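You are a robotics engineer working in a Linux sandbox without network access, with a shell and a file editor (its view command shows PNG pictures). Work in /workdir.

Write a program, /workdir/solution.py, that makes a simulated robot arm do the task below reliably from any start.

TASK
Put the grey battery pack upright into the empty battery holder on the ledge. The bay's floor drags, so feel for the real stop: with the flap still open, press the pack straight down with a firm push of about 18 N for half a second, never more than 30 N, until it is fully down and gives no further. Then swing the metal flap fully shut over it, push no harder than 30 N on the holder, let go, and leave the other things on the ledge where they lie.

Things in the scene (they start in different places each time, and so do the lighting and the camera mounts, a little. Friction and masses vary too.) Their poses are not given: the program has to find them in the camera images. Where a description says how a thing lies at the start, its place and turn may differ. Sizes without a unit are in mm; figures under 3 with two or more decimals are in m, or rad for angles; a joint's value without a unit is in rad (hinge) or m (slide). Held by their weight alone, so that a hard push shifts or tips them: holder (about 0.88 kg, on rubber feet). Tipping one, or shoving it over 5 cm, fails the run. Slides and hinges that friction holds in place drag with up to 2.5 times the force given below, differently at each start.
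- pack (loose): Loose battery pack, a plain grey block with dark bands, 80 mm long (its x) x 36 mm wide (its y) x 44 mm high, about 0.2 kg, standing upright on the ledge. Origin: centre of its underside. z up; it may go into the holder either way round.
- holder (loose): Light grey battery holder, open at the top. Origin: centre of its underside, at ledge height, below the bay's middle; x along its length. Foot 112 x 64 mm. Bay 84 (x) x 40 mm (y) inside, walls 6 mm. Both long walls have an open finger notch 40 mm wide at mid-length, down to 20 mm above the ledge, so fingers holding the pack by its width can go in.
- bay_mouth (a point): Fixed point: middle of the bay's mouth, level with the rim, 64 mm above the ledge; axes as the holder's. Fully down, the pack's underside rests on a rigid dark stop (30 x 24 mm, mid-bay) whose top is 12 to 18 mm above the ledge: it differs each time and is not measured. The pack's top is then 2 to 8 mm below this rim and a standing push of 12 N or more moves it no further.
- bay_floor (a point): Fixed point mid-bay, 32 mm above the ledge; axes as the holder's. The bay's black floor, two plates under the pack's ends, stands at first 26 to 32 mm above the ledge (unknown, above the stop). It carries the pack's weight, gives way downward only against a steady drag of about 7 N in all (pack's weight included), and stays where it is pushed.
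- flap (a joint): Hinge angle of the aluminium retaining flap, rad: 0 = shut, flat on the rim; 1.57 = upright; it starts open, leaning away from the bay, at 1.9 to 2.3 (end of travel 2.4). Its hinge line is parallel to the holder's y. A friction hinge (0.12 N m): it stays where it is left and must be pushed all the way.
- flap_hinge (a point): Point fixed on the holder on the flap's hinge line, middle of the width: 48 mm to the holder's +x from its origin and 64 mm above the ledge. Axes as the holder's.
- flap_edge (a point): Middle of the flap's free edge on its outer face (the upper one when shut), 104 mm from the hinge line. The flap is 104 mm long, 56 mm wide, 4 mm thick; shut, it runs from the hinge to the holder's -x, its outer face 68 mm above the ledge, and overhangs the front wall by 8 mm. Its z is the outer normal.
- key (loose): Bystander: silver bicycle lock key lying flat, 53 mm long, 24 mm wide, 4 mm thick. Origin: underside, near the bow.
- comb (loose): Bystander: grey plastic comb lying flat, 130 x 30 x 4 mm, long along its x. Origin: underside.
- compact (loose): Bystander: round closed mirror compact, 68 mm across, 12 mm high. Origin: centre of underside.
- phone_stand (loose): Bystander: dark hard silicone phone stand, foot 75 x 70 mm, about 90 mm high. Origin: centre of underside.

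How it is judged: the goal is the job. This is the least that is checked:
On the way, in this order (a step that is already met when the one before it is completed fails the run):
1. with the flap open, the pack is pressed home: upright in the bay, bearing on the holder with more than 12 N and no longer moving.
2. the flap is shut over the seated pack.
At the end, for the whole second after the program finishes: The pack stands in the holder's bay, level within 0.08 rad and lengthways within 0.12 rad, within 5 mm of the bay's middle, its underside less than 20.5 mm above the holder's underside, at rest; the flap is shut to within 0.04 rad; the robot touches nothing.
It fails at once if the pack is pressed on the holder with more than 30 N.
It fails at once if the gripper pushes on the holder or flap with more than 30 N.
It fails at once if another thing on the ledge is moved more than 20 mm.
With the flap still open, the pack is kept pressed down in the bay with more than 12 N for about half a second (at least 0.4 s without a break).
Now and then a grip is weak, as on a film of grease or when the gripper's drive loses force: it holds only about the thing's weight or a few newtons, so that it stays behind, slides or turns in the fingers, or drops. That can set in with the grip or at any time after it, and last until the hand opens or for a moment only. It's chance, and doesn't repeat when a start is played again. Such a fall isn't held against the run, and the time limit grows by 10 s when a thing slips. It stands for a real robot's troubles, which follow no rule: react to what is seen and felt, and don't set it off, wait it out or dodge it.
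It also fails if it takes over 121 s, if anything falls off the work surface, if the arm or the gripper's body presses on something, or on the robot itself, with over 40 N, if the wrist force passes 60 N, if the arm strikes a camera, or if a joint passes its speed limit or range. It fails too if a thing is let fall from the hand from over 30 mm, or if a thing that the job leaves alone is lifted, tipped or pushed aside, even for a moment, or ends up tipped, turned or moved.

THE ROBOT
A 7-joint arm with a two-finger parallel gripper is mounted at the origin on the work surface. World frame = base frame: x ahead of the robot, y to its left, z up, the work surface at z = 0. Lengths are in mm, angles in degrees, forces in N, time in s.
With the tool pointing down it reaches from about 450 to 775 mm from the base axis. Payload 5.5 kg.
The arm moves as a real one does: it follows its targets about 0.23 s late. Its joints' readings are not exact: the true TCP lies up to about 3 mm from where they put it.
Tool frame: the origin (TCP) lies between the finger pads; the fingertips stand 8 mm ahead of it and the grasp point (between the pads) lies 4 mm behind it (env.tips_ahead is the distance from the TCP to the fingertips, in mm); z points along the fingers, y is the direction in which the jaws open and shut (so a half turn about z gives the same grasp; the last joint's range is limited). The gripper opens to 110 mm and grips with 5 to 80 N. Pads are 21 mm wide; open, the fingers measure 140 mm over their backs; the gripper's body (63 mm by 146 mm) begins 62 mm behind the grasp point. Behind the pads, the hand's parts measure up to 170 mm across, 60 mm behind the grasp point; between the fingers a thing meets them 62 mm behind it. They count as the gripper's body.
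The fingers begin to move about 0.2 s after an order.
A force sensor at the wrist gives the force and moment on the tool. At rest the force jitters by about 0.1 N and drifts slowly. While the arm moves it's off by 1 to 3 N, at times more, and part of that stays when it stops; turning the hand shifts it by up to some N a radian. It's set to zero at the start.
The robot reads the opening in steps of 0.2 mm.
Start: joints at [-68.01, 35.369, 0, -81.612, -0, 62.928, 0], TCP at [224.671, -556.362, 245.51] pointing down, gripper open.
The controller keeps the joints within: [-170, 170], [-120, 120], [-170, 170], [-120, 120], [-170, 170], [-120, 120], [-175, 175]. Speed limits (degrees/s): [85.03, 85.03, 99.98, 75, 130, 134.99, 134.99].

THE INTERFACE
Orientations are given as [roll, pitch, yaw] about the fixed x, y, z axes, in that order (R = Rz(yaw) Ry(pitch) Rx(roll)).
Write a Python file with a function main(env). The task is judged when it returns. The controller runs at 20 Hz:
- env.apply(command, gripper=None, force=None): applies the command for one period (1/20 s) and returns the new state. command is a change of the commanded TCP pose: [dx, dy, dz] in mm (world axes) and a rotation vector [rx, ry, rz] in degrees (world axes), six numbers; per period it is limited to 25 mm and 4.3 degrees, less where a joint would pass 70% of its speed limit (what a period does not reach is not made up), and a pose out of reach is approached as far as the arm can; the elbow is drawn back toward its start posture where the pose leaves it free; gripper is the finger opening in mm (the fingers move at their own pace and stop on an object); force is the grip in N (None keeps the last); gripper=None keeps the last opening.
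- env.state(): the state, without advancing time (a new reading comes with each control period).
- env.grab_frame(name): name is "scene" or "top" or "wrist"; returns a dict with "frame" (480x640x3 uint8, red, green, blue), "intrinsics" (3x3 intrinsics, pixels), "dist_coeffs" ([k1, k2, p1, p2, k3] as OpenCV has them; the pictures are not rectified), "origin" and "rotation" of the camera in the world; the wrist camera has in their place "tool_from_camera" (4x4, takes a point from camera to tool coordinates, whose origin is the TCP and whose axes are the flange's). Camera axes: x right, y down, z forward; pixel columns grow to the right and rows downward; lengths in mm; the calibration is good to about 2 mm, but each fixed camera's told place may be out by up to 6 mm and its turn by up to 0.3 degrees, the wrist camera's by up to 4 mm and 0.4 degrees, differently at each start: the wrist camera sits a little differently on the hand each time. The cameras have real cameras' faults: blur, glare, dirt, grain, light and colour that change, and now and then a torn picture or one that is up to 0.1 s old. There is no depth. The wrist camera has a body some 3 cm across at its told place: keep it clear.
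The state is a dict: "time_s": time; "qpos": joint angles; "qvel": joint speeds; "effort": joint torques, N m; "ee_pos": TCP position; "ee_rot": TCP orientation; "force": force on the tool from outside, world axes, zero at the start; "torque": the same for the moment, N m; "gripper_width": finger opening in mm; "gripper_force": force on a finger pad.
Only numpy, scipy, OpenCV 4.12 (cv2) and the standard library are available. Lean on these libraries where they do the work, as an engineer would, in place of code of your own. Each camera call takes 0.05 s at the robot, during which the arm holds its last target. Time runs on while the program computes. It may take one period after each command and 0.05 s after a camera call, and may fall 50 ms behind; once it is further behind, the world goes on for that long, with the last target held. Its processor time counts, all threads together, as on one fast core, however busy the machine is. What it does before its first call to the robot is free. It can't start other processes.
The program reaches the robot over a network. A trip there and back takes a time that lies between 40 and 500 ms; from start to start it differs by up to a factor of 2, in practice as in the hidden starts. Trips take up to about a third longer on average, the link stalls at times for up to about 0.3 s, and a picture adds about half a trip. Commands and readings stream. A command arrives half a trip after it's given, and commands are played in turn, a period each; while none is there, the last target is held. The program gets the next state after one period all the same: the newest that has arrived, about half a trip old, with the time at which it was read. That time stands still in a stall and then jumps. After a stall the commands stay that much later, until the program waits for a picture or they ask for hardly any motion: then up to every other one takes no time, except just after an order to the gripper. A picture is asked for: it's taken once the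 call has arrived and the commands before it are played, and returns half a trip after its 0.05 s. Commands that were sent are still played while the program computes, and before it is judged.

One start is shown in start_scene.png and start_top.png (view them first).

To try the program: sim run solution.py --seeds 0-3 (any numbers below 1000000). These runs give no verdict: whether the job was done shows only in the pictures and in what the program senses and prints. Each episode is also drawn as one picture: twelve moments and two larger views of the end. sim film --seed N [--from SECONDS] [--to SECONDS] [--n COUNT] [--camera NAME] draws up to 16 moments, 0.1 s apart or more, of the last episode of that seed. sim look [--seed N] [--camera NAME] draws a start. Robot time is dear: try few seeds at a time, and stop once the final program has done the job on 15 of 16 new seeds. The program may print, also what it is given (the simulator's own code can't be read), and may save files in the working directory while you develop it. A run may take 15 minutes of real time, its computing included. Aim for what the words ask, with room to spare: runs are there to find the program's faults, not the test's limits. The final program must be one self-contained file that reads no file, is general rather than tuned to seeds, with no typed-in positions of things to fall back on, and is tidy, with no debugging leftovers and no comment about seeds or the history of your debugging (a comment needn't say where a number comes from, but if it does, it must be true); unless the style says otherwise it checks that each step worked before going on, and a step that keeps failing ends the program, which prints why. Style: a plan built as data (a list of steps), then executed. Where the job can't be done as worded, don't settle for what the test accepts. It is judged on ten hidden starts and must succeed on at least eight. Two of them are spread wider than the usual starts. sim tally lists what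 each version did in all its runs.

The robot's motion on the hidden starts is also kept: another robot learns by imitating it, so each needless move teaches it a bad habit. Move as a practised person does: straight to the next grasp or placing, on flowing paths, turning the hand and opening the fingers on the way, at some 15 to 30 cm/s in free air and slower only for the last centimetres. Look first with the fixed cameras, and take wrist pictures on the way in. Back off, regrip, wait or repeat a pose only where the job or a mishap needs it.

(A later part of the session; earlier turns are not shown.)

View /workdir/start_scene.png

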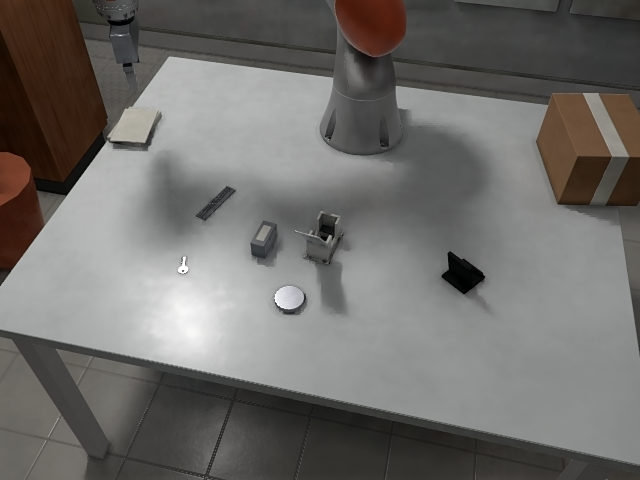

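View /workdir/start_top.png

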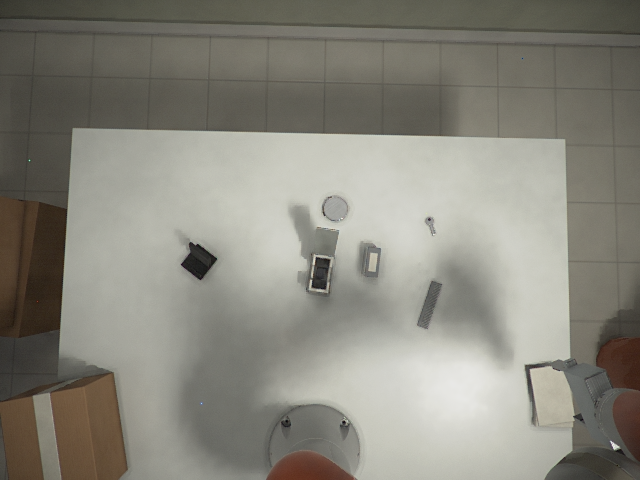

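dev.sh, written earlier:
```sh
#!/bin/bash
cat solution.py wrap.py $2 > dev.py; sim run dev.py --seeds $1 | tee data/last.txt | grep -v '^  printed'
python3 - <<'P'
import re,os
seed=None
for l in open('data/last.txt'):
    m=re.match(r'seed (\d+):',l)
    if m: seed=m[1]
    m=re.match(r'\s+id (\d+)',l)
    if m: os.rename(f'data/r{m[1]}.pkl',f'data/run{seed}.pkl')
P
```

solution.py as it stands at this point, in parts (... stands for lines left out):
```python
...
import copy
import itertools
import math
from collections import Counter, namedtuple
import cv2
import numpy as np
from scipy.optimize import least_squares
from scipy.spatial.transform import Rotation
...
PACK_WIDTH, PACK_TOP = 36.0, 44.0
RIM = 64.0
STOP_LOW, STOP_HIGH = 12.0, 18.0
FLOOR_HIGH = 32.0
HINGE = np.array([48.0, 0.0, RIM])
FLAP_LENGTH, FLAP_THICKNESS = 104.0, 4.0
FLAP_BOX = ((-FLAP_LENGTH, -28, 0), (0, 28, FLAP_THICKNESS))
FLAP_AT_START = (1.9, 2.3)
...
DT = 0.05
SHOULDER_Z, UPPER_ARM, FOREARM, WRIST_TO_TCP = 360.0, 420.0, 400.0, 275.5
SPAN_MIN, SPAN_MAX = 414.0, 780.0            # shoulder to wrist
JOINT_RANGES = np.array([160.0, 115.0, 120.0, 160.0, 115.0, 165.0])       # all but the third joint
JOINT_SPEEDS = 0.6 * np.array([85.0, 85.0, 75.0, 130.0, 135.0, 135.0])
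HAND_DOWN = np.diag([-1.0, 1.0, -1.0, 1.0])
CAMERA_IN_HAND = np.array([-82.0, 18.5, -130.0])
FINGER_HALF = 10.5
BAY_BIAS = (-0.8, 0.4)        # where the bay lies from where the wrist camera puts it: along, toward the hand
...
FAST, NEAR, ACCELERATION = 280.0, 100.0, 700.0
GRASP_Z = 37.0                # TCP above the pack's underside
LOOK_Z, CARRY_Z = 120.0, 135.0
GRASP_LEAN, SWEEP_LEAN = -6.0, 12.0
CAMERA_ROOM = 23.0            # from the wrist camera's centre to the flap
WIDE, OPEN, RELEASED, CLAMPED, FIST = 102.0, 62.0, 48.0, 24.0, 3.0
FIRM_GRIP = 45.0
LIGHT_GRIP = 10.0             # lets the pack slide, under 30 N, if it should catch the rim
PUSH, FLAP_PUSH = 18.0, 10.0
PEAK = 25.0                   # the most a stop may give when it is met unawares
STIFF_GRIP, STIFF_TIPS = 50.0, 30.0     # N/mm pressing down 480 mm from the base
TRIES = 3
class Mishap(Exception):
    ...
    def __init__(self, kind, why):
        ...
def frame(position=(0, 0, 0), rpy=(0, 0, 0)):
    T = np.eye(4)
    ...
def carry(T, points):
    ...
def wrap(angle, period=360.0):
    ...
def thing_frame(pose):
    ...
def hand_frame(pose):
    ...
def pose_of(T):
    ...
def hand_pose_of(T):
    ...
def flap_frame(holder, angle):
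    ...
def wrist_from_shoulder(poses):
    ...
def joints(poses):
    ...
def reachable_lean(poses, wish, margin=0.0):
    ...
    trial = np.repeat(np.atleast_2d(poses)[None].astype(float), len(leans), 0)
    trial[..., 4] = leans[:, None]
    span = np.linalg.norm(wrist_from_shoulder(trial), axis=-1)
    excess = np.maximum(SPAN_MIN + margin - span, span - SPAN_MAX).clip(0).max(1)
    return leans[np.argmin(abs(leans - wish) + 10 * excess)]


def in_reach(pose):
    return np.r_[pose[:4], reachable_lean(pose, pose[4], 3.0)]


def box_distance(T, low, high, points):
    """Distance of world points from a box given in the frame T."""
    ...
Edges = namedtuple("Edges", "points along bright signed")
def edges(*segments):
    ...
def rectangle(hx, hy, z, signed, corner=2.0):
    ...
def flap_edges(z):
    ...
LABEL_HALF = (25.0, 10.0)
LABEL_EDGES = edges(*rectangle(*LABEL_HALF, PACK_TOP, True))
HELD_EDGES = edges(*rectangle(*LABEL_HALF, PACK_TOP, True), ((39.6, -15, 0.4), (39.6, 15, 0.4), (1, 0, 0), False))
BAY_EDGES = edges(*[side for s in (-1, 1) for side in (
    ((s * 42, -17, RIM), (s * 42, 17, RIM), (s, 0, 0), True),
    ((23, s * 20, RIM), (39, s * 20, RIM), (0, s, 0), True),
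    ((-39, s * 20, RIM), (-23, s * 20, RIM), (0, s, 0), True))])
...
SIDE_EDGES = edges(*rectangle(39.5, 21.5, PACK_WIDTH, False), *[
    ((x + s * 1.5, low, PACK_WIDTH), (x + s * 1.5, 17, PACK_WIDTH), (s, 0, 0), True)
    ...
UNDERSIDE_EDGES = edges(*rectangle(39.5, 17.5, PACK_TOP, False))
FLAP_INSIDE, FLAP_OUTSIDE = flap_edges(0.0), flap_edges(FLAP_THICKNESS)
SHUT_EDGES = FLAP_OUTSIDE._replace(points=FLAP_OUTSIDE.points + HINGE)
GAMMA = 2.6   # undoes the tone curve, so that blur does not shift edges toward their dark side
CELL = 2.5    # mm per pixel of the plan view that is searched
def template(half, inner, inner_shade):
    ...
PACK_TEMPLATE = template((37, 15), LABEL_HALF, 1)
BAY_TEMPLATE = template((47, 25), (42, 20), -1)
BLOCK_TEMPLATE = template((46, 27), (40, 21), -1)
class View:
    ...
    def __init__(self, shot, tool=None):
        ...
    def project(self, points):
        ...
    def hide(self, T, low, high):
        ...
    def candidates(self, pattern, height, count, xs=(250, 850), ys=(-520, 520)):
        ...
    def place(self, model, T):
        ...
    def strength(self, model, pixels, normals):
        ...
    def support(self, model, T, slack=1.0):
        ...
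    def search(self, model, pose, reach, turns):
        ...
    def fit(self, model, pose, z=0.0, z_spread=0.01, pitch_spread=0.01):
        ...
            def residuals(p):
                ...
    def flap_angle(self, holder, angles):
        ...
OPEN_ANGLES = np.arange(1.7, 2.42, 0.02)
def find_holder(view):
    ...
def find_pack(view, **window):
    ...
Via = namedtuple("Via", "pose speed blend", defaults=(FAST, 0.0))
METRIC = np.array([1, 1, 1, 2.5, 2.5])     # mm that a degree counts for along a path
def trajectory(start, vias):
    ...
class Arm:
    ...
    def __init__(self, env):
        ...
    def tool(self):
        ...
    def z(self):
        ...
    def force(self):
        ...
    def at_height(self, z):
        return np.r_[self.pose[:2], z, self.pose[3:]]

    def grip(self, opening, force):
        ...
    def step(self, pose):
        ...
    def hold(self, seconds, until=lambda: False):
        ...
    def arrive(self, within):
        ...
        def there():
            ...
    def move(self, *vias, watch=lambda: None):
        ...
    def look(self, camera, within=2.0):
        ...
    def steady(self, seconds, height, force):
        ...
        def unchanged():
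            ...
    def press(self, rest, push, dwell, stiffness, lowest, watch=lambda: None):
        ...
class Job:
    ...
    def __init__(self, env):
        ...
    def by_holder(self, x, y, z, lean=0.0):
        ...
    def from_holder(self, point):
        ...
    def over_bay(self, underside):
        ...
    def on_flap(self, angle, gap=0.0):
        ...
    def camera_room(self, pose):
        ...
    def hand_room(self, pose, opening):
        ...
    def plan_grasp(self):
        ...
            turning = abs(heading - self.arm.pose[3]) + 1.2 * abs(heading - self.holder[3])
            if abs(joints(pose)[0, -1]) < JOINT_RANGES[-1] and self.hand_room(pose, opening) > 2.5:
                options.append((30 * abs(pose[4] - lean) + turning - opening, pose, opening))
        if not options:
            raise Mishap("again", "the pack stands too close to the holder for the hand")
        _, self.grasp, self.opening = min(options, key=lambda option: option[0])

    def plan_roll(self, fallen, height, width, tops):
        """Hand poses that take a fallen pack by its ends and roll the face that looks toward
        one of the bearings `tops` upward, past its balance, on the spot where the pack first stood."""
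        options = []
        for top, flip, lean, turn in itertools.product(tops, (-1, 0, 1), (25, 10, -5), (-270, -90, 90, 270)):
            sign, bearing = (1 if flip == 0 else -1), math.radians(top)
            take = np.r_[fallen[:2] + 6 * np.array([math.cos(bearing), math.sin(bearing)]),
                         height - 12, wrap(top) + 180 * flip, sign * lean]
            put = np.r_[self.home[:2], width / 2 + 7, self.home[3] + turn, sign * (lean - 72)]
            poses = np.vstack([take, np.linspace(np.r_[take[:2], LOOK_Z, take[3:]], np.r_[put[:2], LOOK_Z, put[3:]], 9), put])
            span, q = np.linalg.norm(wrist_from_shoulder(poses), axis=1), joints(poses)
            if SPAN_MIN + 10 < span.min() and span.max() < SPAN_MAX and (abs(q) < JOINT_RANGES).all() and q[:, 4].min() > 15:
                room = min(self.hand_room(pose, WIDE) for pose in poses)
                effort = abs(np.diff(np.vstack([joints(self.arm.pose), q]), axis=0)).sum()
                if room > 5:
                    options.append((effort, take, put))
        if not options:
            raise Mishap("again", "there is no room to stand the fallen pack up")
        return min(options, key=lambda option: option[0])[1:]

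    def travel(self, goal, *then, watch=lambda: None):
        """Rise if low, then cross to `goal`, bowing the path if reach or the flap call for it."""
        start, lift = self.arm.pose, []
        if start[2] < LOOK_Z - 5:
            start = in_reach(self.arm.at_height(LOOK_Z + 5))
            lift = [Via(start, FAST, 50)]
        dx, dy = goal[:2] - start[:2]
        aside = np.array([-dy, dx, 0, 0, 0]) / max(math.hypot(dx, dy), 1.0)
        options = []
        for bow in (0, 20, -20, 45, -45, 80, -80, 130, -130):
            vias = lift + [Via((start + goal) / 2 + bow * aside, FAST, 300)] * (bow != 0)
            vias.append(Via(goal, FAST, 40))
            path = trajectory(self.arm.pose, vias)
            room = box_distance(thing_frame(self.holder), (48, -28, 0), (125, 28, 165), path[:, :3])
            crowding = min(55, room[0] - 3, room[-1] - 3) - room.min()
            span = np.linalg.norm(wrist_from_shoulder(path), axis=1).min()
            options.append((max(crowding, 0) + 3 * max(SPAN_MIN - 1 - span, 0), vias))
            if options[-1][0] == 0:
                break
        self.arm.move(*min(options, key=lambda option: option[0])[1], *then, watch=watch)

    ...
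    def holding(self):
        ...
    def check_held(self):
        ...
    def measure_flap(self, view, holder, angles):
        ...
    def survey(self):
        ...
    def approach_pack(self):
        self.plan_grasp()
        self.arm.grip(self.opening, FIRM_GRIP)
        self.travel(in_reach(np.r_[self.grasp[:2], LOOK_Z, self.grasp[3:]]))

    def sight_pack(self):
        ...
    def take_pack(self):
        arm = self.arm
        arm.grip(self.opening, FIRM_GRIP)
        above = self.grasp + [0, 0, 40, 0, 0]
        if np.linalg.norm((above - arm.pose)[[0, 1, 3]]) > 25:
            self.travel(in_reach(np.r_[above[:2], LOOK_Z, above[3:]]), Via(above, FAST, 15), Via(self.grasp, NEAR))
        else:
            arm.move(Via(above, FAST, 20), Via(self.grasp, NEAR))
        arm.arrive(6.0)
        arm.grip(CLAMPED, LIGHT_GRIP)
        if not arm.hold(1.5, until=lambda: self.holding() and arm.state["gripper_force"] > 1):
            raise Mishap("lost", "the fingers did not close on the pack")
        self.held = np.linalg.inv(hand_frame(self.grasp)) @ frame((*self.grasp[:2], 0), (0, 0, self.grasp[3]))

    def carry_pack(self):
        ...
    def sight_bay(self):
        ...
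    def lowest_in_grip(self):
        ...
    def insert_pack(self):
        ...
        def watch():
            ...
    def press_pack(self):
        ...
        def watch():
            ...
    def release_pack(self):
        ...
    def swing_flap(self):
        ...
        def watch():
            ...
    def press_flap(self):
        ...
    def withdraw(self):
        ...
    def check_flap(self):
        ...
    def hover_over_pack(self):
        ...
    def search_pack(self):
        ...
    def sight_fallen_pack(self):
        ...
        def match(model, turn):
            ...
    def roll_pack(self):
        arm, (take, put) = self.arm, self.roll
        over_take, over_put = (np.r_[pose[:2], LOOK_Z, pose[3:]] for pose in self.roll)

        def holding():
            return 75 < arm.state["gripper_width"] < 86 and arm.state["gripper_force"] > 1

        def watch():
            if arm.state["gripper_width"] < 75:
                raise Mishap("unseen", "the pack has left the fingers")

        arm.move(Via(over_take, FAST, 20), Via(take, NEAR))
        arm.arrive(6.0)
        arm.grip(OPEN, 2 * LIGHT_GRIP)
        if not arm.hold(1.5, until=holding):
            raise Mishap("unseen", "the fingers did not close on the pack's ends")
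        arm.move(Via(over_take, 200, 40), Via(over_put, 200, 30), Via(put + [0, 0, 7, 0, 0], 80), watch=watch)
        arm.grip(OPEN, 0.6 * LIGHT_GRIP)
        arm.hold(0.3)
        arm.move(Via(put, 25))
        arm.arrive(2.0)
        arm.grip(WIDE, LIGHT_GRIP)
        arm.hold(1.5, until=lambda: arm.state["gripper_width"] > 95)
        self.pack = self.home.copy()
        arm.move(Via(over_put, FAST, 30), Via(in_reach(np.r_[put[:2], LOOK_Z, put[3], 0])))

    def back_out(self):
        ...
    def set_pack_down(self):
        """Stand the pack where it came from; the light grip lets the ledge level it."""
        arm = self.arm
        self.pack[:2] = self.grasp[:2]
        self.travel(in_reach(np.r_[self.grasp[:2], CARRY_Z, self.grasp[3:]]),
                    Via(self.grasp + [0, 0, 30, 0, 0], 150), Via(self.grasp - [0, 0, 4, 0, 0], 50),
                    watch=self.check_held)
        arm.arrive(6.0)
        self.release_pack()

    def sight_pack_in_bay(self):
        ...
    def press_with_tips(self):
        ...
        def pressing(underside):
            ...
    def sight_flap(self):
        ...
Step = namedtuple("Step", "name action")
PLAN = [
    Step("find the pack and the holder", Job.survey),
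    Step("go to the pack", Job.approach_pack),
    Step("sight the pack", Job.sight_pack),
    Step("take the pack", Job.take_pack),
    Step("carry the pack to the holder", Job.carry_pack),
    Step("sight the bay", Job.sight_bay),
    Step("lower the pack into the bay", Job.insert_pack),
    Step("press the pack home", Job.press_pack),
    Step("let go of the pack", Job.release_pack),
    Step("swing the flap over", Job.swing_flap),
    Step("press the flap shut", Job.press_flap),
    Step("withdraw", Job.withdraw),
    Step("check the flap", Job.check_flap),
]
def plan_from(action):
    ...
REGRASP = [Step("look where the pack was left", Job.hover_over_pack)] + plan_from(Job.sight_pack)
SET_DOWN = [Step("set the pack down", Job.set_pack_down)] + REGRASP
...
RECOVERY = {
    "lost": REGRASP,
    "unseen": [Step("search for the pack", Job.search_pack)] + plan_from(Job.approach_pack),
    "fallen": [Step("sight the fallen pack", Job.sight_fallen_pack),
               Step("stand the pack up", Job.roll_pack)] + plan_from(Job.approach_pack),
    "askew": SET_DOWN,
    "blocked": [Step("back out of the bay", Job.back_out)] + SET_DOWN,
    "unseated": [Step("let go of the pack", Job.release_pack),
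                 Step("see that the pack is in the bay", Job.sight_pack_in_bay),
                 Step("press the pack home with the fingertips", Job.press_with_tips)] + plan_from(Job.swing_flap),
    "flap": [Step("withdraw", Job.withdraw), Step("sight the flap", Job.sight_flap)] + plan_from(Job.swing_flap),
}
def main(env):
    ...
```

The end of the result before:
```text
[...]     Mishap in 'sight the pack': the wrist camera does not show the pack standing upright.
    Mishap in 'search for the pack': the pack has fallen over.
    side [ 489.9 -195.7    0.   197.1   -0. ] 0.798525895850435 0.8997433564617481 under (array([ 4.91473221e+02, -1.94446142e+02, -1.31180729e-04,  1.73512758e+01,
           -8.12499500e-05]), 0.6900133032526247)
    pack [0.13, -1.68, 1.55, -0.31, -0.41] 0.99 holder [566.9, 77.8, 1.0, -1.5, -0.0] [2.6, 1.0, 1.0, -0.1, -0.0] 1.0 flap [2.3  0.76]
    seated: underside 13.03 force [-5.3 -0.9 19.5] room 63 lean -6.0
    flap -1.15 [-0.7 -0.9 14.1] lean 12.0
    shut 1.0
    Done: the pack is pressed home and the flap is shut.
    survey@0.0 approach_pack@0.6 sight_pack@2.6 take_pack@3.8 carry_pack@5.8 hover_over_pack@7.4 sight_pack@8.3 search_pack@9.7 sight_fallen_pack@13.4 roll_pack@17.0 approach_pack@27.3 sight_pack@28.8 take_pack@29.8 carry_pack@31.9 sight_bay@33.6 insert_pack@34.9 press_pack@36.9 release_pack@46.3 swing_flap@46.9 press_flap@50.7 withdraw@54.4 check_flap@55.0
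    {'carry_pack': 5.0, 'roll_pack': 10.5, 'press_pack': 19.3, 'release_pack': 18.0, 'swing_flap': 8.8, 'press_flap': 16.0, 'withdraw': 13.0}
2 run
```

```bash
cd /workdir; sim film --seed 31 --from 17 --to 29 --n 16
```

```text
picture: /workdir/pics/part_2_31.png
```

View /workdir/pics/part_2_31.png

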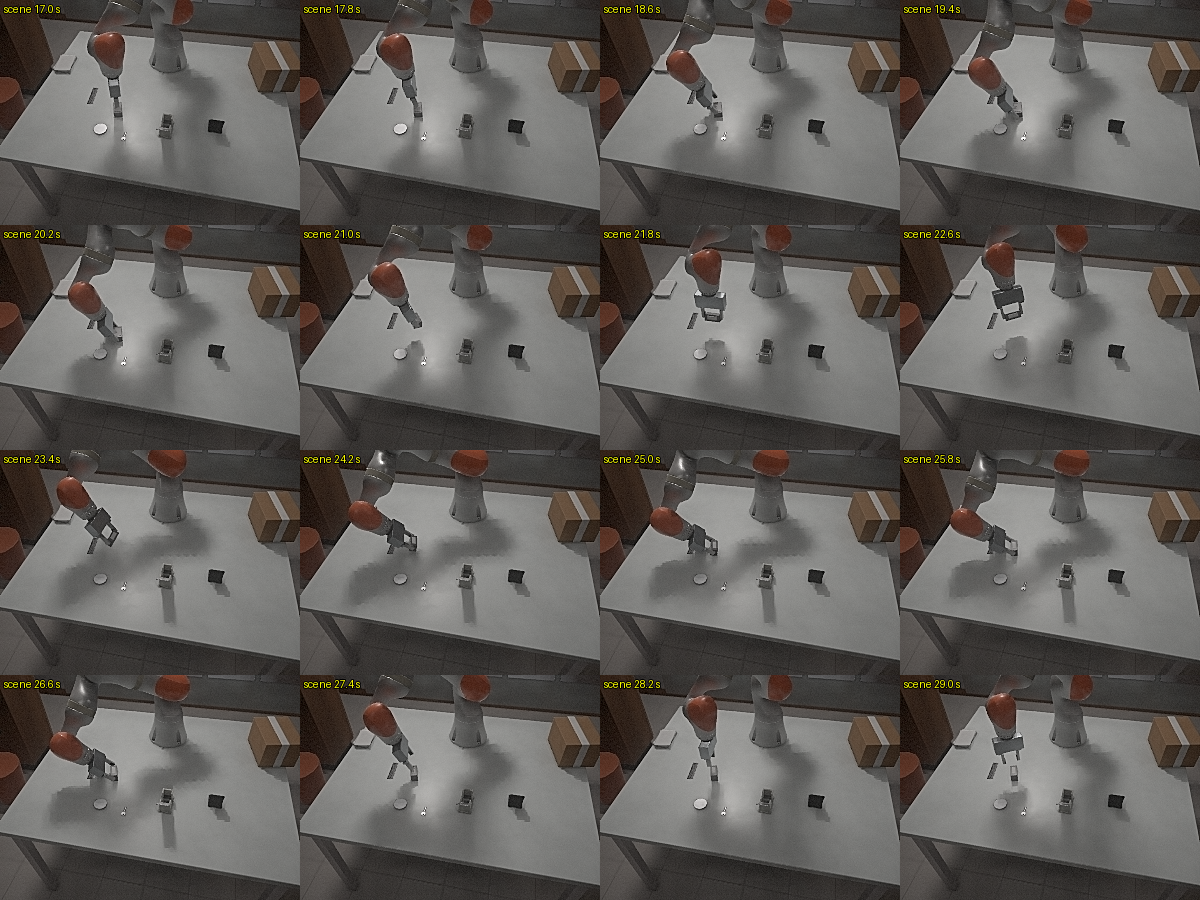

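```bash
cd /workdir; cat > mock.py <<'E'
from solution import *
import solution
np.set_printoptions(suppress=True,linewidth=200,precision=1)
class Env:
    tips_ahead=8.
    def __init__(s): s.T=frame((224.7,-556.4,245.5),(180,0,112)); s.t=0; s.w=110; s.log=[]; s.big=0
    def state(s): return dict(time_s=s.t,ee_pos=s.T[:3,3].copy(),ee_rot=Rotation.from_matrix(s.T[:3,:3]).as_euler('xyz',degrees=True),force=np.zeros(3),gripper_width=s.w,gripper_force=10)
    def apply(s,c,gripper=None,force=None):
        s.T[:3,3]+=c[:3]; s.T[:3,:3]=Rotation.from_rotvec(c[3:],degrees=True).as_matrix()@s.T[:3,:3]; s.t+=DT
        s.big=max(s.big,np.linalg.norm(c[3:]))
        if gripper is not None: s.w=36 if gripper==CLAMPED else gripper
        s.log.append((s.name,hand_pose_of(s.T),s.w)); return s.state()
rng=np.random.default_rng(1); n=0; bad=0; rolls=[0,0]
while n<150:
    h=np.array([rng.uniform(340,640),rng.uniform(-90,300),0,rng.uniform(-30,30),0]); p=np.array([rng.uniform(380,680),rng.uniform(-360,-80),0,rng.uniform(-90,90),0])
    if not(410<np.hypot(*h[:2])<660 and 440<np.hypot(*p[:2])<740) or np.linalg.norm(h[:2]-p[:2])<135: continue
    n+=1; e=Env(); j=Job(e); j.holder=h; j.pack=p.copy(); j.home=p; fl=rng.uniform(1.9,2.3); msg=[]
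    try:
        for nm in 'approach_pack take_pack carry_pack insert_pack release_pack swing_flap withdraw'.split():
            e.name=nm
            if nm=='insert_pack':
                j.flap=(fl-.04,fl+.04); lean=j.over_bay(0)[4]
                st=abs(reachable_lean([j.over_bay(z) for z in (15,45,75)],lean,-2.)-lean)
                if st>1 or j.camera_room(j.over_bay(26))<CAMERA_ROOM-4: msg.append(f'askew {st:.1f} {lean:.1f} {j.camera_room(j.over_bay(26)):.0f}')
            getattr(j,nm)()
    except Mishap as m: msg.append(str(m))
    if e.log:
        P=np.array([l[1] for l in e.log]); N=np.array([l[0] for l in e.log]); sp=np.linalg.norm(wrist_from_shoulder(P),axis=1); q=joints(P)
        if sp.min()<412.3 or sp.max()>800: msg.append(f'span {sp.min():.1f} {N[sp.argmin()]} {sp.max():.0f}')
        if (abs(q)>[170,120,120.5,170,120,172]).any(): msg.append(f'q {abs(q).max(0)}')
        v=abs(np.diff(q,axis=0)).max(0)/DT/JOINT_SPEEDS*.6
        if v.max()>.69 or e.big>4.3: msg.append(f'speed {v*100} {e.big}')
        j.flap=(fl,fl); m=np.isin(N,['approach_pack','take_pack','carry_pack'])
        r=min(j.hand_room(a,l[2]) for a,l,k in zip(P[::2],e.log[::2],m[::2]) if k)
        if r<5: msg.append(f'room {r:.0f}')
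        c=min(j.camera_room(a) for a in P[N!='withdraw'][::2])
        if c<21: msg.append(f'cam {c:.0f}')
        # pack vs flap and holder while carried
        pts=np.array([(x,y,z) for x in(-40,0,40) for y in(-18,18) for z in(0,44)]); d=99
        for a,nm in zip(P,N):
            if nm in('carry_pack','insert_pack'):
                W=carry(hand_frame(a)@j.held,pts); d=min(d,box_distance(flap_frame(h,fl),*FLAP_BOX,W).min())
                if nm=='carry_pack': d=min(d,box_distance(thing_frame(h),(-56,-32,0),(56,32,64),W).min())
        if d<5: msg.append(f'pack {d:.0f}')
    if n%3==0:
        u=rng.uniform(.1,.9); f=p+(j.by_holder(0,-80,0)-p)*u; f[3]=rng.uniform(-180,180); j.arm.pose=np.r_[f[:2],120,wrap(f[3]+90,180),0]
        try: j.plan_roll(f,36,44,[f[3]+90]); rolls[0]+=1
        except Mishap: rolls[1]+=1; print('  no roll',f,p,h)
    if msg: bad+=1; print(h[[0,1,3]],round(np.hypot(*h[:2])),p[[0,1,3]],round(np.hypot(*p[:2])),round(fl,2),msg)
print(bad,n,rolls)
E
python3 mock.py
```

```text
  no roll [408.5  79.5   0.  110.2   0. ] [471.1 -80.3   0.  -42.8   0. ] [402.8 263.    0.  -29.    0. ]
  no roll [390.7 -13.2   0.   41.9   0. ] [ 415.  -328.3    0.    -6.1    0. ] [364.6 271.5   0.    7.3   0. ]
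  no roll [ 565.8 -259.2    0.    45.7    0. ] [ 603.8 -324.5    0.    55.1    0. ] [420.2  20.4   0.   19.5   0. ]
  no roll [ 557.8 -162.     0.   -38.3    0. ] [ 572.9 -202.5    0.    66.6    0. ] [466.1  94.4   0.   18.    0. ]
  no roll [ 422.2 -166.8    0.    35.8    0. ] [ 439.9 -280.     0.    19.7    0. ] [403.7 206.4   0.  -20.5   0. ]
  no roll [ 566.8 -250.6    0.    47.4    0. ] [ 622.1 -294.3    0.    62.9    0. ] [415.5 -46.8   0.   -3.8   0. ]
  no roll [512.1 -30.5   0.   82.8   0. ] [ 509.7 -111.7    0.    60.4    0. ] [503.2 145.3   0.    8.4   0. ]
[571.5 185.   21.8] 601 [ 423.9 -118.7  -12.1] 440 2.01 ['span 412.0 take_pack 786']
  no roll [566.5 -21.6   0.  108.4   0. ] [ 579.5 -100.7    0.   -81.9    0. ] [553.5 250.1   0.  -13.7   0. ]
  no roll [ 480.  -106.7    0.    38.1    0. ] [ 600.5 -264.5    0.   -83.     0. ] [470.6  20.7   0.  -23.5   0. ]
  no roll [ 598.9 -105.3    0.    36.4    0. ] [ 462.5 -345.3    0.    22.     0. ] [622.3   1.    0.   -5.8   0. ]
  no roll [613.6 131.2   0.  -79.3   0. ] [ 622.6 -239.     0.    47.9    0. ] [577.2 282.9   0.   25.5   0. ]
  no roll [606.   15.8   0.  105.3   0. ] [ 514.5 -318.8    0.   -78.1    0. ] [624.8 159.9   0.   -0.9   0. ]
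  no roll [ 531.4 -245.3    0.    51.8    0. ] [ 510.8 -309.8    0.   -83.3    0. ] [596.1 147.    0.   28.6   0. ]
  no roll [ 540.4 -204.     0.   164.1    0. ] [ 605.8 -254.4    0.    67.5    0. ] [431.4 -76.1   0.   26.6   0. ]
  no roll [ 487.7 -151.9    0.    85.6    0. ] [ 476.4 -311.8    0.    -0.8    0. ] [496.8  49.6   0.   -0.3   0. ]
  no roll [ 425.4 -206.3    0.   -48.8    0. ] [ 390.1 -271.9    0.    26.5    0. ] [418.7 -85.3   0.   24.    0. ]
1 150 [34, 16]
```

```bash
cd /workdir; python3 - <<'E'
s=open('solution.py').read()
def R(a,b):
    global s
    assert s.count(a)==1,a
    s=s.replace(a,b)
i=s.index("    def plan_roll"); j=s.index("    def travel")
s=s[:i]+'''    def plan_roll(self, fallen, height, width, tops):
        """Hand poses that take a fallen pack by its ends and roll it well past its balance.

        The face that looks toward one of the bearings `tops` comes up. The pack is put down
        on a spot known to be free: where it lies, or where it first stood.
        """
        options = []
        for top, flip, lean in itertools.product(tops, (-1, 0, 1), (48, 36, 24, 10, -5)):
            sign, bearing = (1 if flip == 0 else -1), math.radians(top)
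            take = np.r_[fallen[:2] + 6 * np.array([math.cos(bearing), math.sin(bearing)]),
                         height - 11, wrap(top) + 180 * flip, sign * lean]
            spots = [(*fallen[:2], take[3])] + [(*self.home[:2], self.home[3] + turn) for turn in (-270, -90, 90, 270)]
            for x, y, heading in spots:
                put = np.array([x, y, width / 2 + 7, heading, sign * (lean - 72)])
                crossing = np.linspace(with_height(take, LOOK_Z), with_height(put, LOOK_Z), 9)
                poses = np.vstack([take, crossing, put])
                span, q = np.linalg.norm(wrist_from_shoulder(poses), axis=1), joints(poses)
                if (SPAN_MIN + 5 < span.min() and span.max() < SPAN_MAX + 15
                        and (abs(q) < JOINT_RANGES).all() and q[:, 4].min() > 12):
                    options.append((abs(np.diff(np.vstack([joints(self.arm.pose), q]), axis=0)).sum(), poses))
        for _, poses in sorted(options, key=lambda option: option[0]):
            if all(self.hand_room(pose, WIDE) > 5 for pose in poses):
                return poses[0], poses[-1]
        raise Mishap("again", "there is no room to stand the fallen pack up")

'''+s[j:]
R('''def in_reach(pose):''','''def with_height(pose, z):
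    return np.r_[pose[:2], z, pose[3:]]


def in_reach(pose):''')
R("return np.r_[self.pose[:2], z, self.pose[3:]]","return with_height(self.pose, z)")
R("np.r_[self.grasp[:2], LOOK_Z, self.grasp[3:]]","with_height(self.grasp, LOOK_Z)")
R("np.r_[above[:2], LOOK_Z, above[3:]]","with_height(above, LOOK_Z)")
R("np.r_[self.grasp[:2], CARRY_Z, self.grasp[3:]]","with_height(self.grasp, CARRY_Z)")
R("(np.r_[pose[:2], LOOK_Z, pose[3:]] for pose in self.roll)","with_height(take, LOOK_Z), with_height(put, LOOK_Z)")
R("self.pack = self.home.copy()","self.pack = np.r_[put[:2], 0, put[3] + 90, 0]")
open('solution.py','w').write(s)
E
python3 mock.py;  F="grep -v -e drawn -e ^....id"; ./dev.sh 40-47 | $F
```

```text
  no roll [408.5  79.5   0.  110.2   0. ] [471.1 -80.3   0.  -42.8   0. ] [402.8 263.    0.  -29.    0. ]
  no roll [390.7 -13.2   0.   41.9   0. ] [ 415.  -328.3    0.    -6.1    0. ] [364.6 271.5   0.    7.3   0. ]
  no roll [ 422.2 -166.8    0.    35.8    0. ] [ 439.9 -280.     0.    19.7    0. ] [403.7 206.4   0.  -20.5   0. ]
  no roll [512.1 -30.5   0.   82.8   0. ] [ 509.7 -111.7    0.    60.4    0. ] [503.2 145.3   0.    8.4   0. ]
[571.5 185.   21.8] 601 [ 423.9 -118.7  -12.1] 440 2.01 ['span 412.0 take_pack 786']
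  no roll [566.5 -21.6   0.  108.4   0. ] [ 579.5 -100.7    0.   -81.9    0. ] [553.5 250.1   0.  -13.7   0. ]
  no roll [ 480.  -106.7    0.    38.1    0. ] [ 600.5 -264.5    0.   -83.     0. ] [470.6  20.7   0.  -23.5   0. ]
  no roll [ 487.7 -151.9    0.    85.6    0. ] [ 476.4 -311.8    0.    -0.8    0. ] [496.8  49.6   0.   -0.3   0. ]
1 150 [43, 7]
seed 40: ran (28.42 s, 0.69 s of it while the program computed)
  peaks (forces smoothed over 0.04 s; joint_speed as a share of its limit): {'wrist_N': 18.6, 'joint_speed': 0.6}
    pack [-0.39, 4.04, -2.16, 0.56, 0.18] 1.0 holder [499.0, 118.5, -1.7, -13.0, -0.0] [-0.7, 1.7, -1.7, -0.3, -0.0] 1.0 flap [2.1 1. ]
    seated: underside 13.92 force [-4.4 -1.4 19.6] room 43 lean -6.0
    flap -1.06 [ 0.2 -1.4 13.2] lean 12.0
    shut 0.88
    Done: the pack is pressed home and the flap is shut.
    survey@0.0 approach_pack@0.7 sight_pack@3.0 take_pack@3.8 carry_pack@5.5 sight_bay@7.0 insert_pack@8.1 press_pack@10.1 release_pack@18.6 swing_flap@19.1 press_flap@22.3 withdraw@25.7 check_flap@26.3
    {'carry_pack': 5.1, 'press_pack': 19.1, 'release_pack': 18.0, 'swing_flap': 6.9, 'press_flap': 14.8, 'withdraw': 12.6}
seed 41: ran (26.27 s, 0.66 s of it while the program computed)
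  peaks (forces smoothed over 0.04 s; joint_speed as a share of its limit): {'wrist_N': 20.38, 'joint_speed': 0.6}
    pack [0.51, 1.26, 3.78, 0.1, 0.32] 1.0 holder [512.8, 124.9, 3.7, 8.8, -0.0] [2.5, 2.1, 3.7, -0.8, -0.0] 1.0 flap [2.05 1.  ]
    seated: underside 17.55 force [-4.4 -1.4 20. ] room 42 lean -6.0
    flap -1.13 [ 1.  -0.9 11.1] lean 12.0
    shut 0.97
    Done: the pack is pressed home and the flap is shut.
    survey@0.0 approach_pack@0.8 sight_pack@3.0 take_pack@4.5 carry_pack@6.4 sight_bay@8.0 insert_pack@9.2 press_pack@11.2 release_pack@15.5 swing_flap@16.1 press_flap@19.4 withdraw@23.4 check_flap@23.9
    {'press_pack': 20.7, 'release_pack': 19.0, 'swing_flap': 6.9, 'press_flap': 16.5, 'withdraw': 11.0}
seed 42: ran (34.93 s, 0.92 s of it while the program computed)
  peaks (forces smoothed over 0.04 s; joint_speed as a share of its limit): {'wrist_N': 20.34, 'joint_speed': 0.59}
    pack [-0.07, 2.68, 0.71, 0.38, 0.25] 0.97 holder [541.3, 72.0, -0.3, 5.4, -0.0] [-2.1, 5.2, -0.3, -0.5, -0.0] 0.98 flap [1.99 0.99]
    seated: underside 12.73 force [-5.1 -1.3 18.8] room 33 lean -6.0
    flap -1.24 [-0.3  0.1 14.1] lean 12.0
    shut 0.94
    Done: the pack is pressed home and the flap is shut.
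    survey@0.0 approach_pack@0.9 sight_pack@3.0 take_pack@4.2 carry_pack@6.2 sight_bay@8.2 insert_pack@10.0 press_pack@12.0 release_pack@23.8 swing_flap@24.4 press_flap@27.7 withdraw@31.7 check_flap@32.3
    {'press_pack': 20.5, 'release_pack': 18.1, 'swing_flap': 5.8, 'press_flap': 15.5, 'withdraw': 13.5}
seed 43: ran (27.87 s, 0.77 s of it while the program computed)
  peaks (forces smoothed over 0.04 s; joint_speed as a share of its limit): {'wrist_N': 19.76, 'joint_speed': 0.59}
    pack [-0.21, 1.32, 1.92, -0.07, -0.19] 1.0 holder [450.7, 18.5, 1.5, 9.0, -0.0] [1.1, 1.6, 1.5, -0.7, -0.0] 1.0 flap [1.92 1.  ]
    seated: underside 16.8 force [-4.2  0.4 19.8] room 31 lean -6.0
    flap -1.11 [ 0.9 -0.1 11.6] lean 12.0
    shut 0.93
    Done: the pack is pressed home and the flap is shut.
    survey@0.0 approach_pack@0.8 sight_pack@2.7 take_pack@3.8 carry_pack@5.6 sight_bay@7.0 insert_pack@8.0 press_pack@10.2 release_pack@16.6 swing_flap@17.2 press_flap@20.2 withdraw@24.9 check_flap@25.5
    {'press_pack': 20.1, 'release_pack': 18.8, 'swing_flap': 5.8, 'press_flap': 14.1, 'withdraw': 11.0}
seed 44: ran (35.65 s, 0.36 s of it while the program computed)
  peaks (forces smoothed over 0.04 s; joint_speed as a share of its limit): {'wrist_N': 17.09, 'joint_speed': 0.6}
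    Mishap in 'carry the pack to the holder': the pack has left the fingers.
    pack [0.94, 4.05, 2.99, 0.29, 0.81] 1.0 holder [394.3, 183.0, 3.2, 12.8, -0.0] [-5.0, 4.9, 3.2, -0.7, -0.0] 1.0 flap [2.04 0.93]
    seated: underside 14.2 force [-3.4 -3.  18.7] room 35 lean -4.0
    flap -1.03 [ 1.1 -0.3 11.6] lean 12.0
    shut 1.0
    Done: the pack is pressed home and the flap is shut.
    survey@0.0 approach_pack@0.4 sight_pack@2.6 take_pack@3.5 carry_pack@5.4 hover_over_pack@6.2 sight_pack@6.7 take_pack@7.6 carry_pack@9.3 sight_bay@11.5 insert_pack@12.6 press_pack@14.6 release_pack@25.5 swing_flap@26.0 press_flap@29.1 withdraw@32.9 check_flap@33.5
    {'take_pack': 13.1, 'press_pack': 17.3, 'release_pack': 17.2, 'swing_flap': 5.4, 'press_flap': 12.9, 'withdraw': 11.0}
seed 45: ran (33.7 s, 0.42 s of it while the program computed)
  peaks (forces smoothed over 0.04 s; joint_speed as a share of its limit): {'wrist_N': 20.24, 'joint_speed': 0.6}
    pack [-0.62, 1.46, -0.18, -0.02, -0.02] 1.0 holder [488.0, 95.7, -0.5, 8.4, -0.0] [1.0, 0.4, -0.5, -0.4, -0.0] 1.0 flap [2.08 1.  ]
    seated: underside 13.14 force [-4.6 -0.8 20.2] room 41 lean -6.0
    flap -1.08 [-0.8  0.1  9.8] lean 12.0
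    shut 0.86
    Done: the pack is pressed home and the flap is shut.
    survey@0.0 approach_pack@0.6 sight_pack@3.0 take_pack@4.2 carry_pack@6.1 sight_bay@7.5 insert_pack@9.0 press_pack@11.0 release_pack@22.7 swing_flap@23.3 press_flap@26.6 withdraw@30.7 check_flap@31.3
    {'press_pack': 21.0, 'release_pack': 19.1, 'press_flap': 14.8, 'withdraw': 9.7}
seed 46: ran (32.44 s, 0.46 s of it while the program computed)
  peaks (forces smoothed over 0.04 s; joint_speed as a share of its limit): {'wrist_N': 19.94, 'joint_speed': 0.6}
    pack [-0.31, 1.43, 0.97, 0.57, -0.74] 1.0 holder [432.6, 52.9, 0.7, 3.2, -0.0] [1.5, -0.8, 0.7, -0.1, -0.0] 1.0 flap [2.11 0.99]
    seated: underside 16.29 force [-3.5 -1.2 18.9] room 40 lean -3.2
    flap -1.05 [ 1.7 -1.6 11.9] lean 12.0
    shut 0.98
    Done: the pack is pressed home and the flap is shut.
    survey@0.0 approach_pack@0.7 sight_pack@3.4 take_pack@4.7 carry_pack@7.0 sight_bay@8.2 insert_pack@9.8 press_pack@11.8 release_pack@20.4 swing_flap@21.1 press_flap@24.3 withdraw@29.4 check_flap@30.0
    {'press_pack': 20.3, 'release_pack': 18.1, 'swing_flap': 8.5, 'press_flap': 14.2, 'withdraw': 12.0}
seed 47: ran (30.61 s, 0.44 s of it while the program computed)
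  peaks (forces smoothed over 0.04 s; joint_speed as a share of its limit): {'wrist_N': 17.08, 'joint_speed': 0.57}
    pack [-1.44, 1.9, -2.28, 0.58, -0.16] 0.96 holder [391.1, 194.4, -4.0, -11.9, -0.0] [-0.0, -0.6, -4.0, -0.7, -0.0] 1.0 flap [2.28 0.75]
    seated: underside 16.06 force [-2.9 -0.7 18.3] room 59 lean -5.0
    flap -0.9 [ 0.7 -1.  10.3] lean 12.0
    shut 1.0
    Done: the pack is pressed home and the flap is shut.
    survey@0.0 approach_pack@0.6 sight_pack@2.7 take_pack@3.8 carry_pack@5.8 sight_bay@8.1 insert_pack@9.4 press_pack@11.4 release_pack@19.8 swing_flap@20.4 press_flap@23.6 withdraw@27.7 check_flap@28.3
    {'press_pack': 17.2, 'release_pack': 16.2, 'swing_flap': 7.0, 'press_flap': 11.7, 'withdraw': 9.9}
8 run
```

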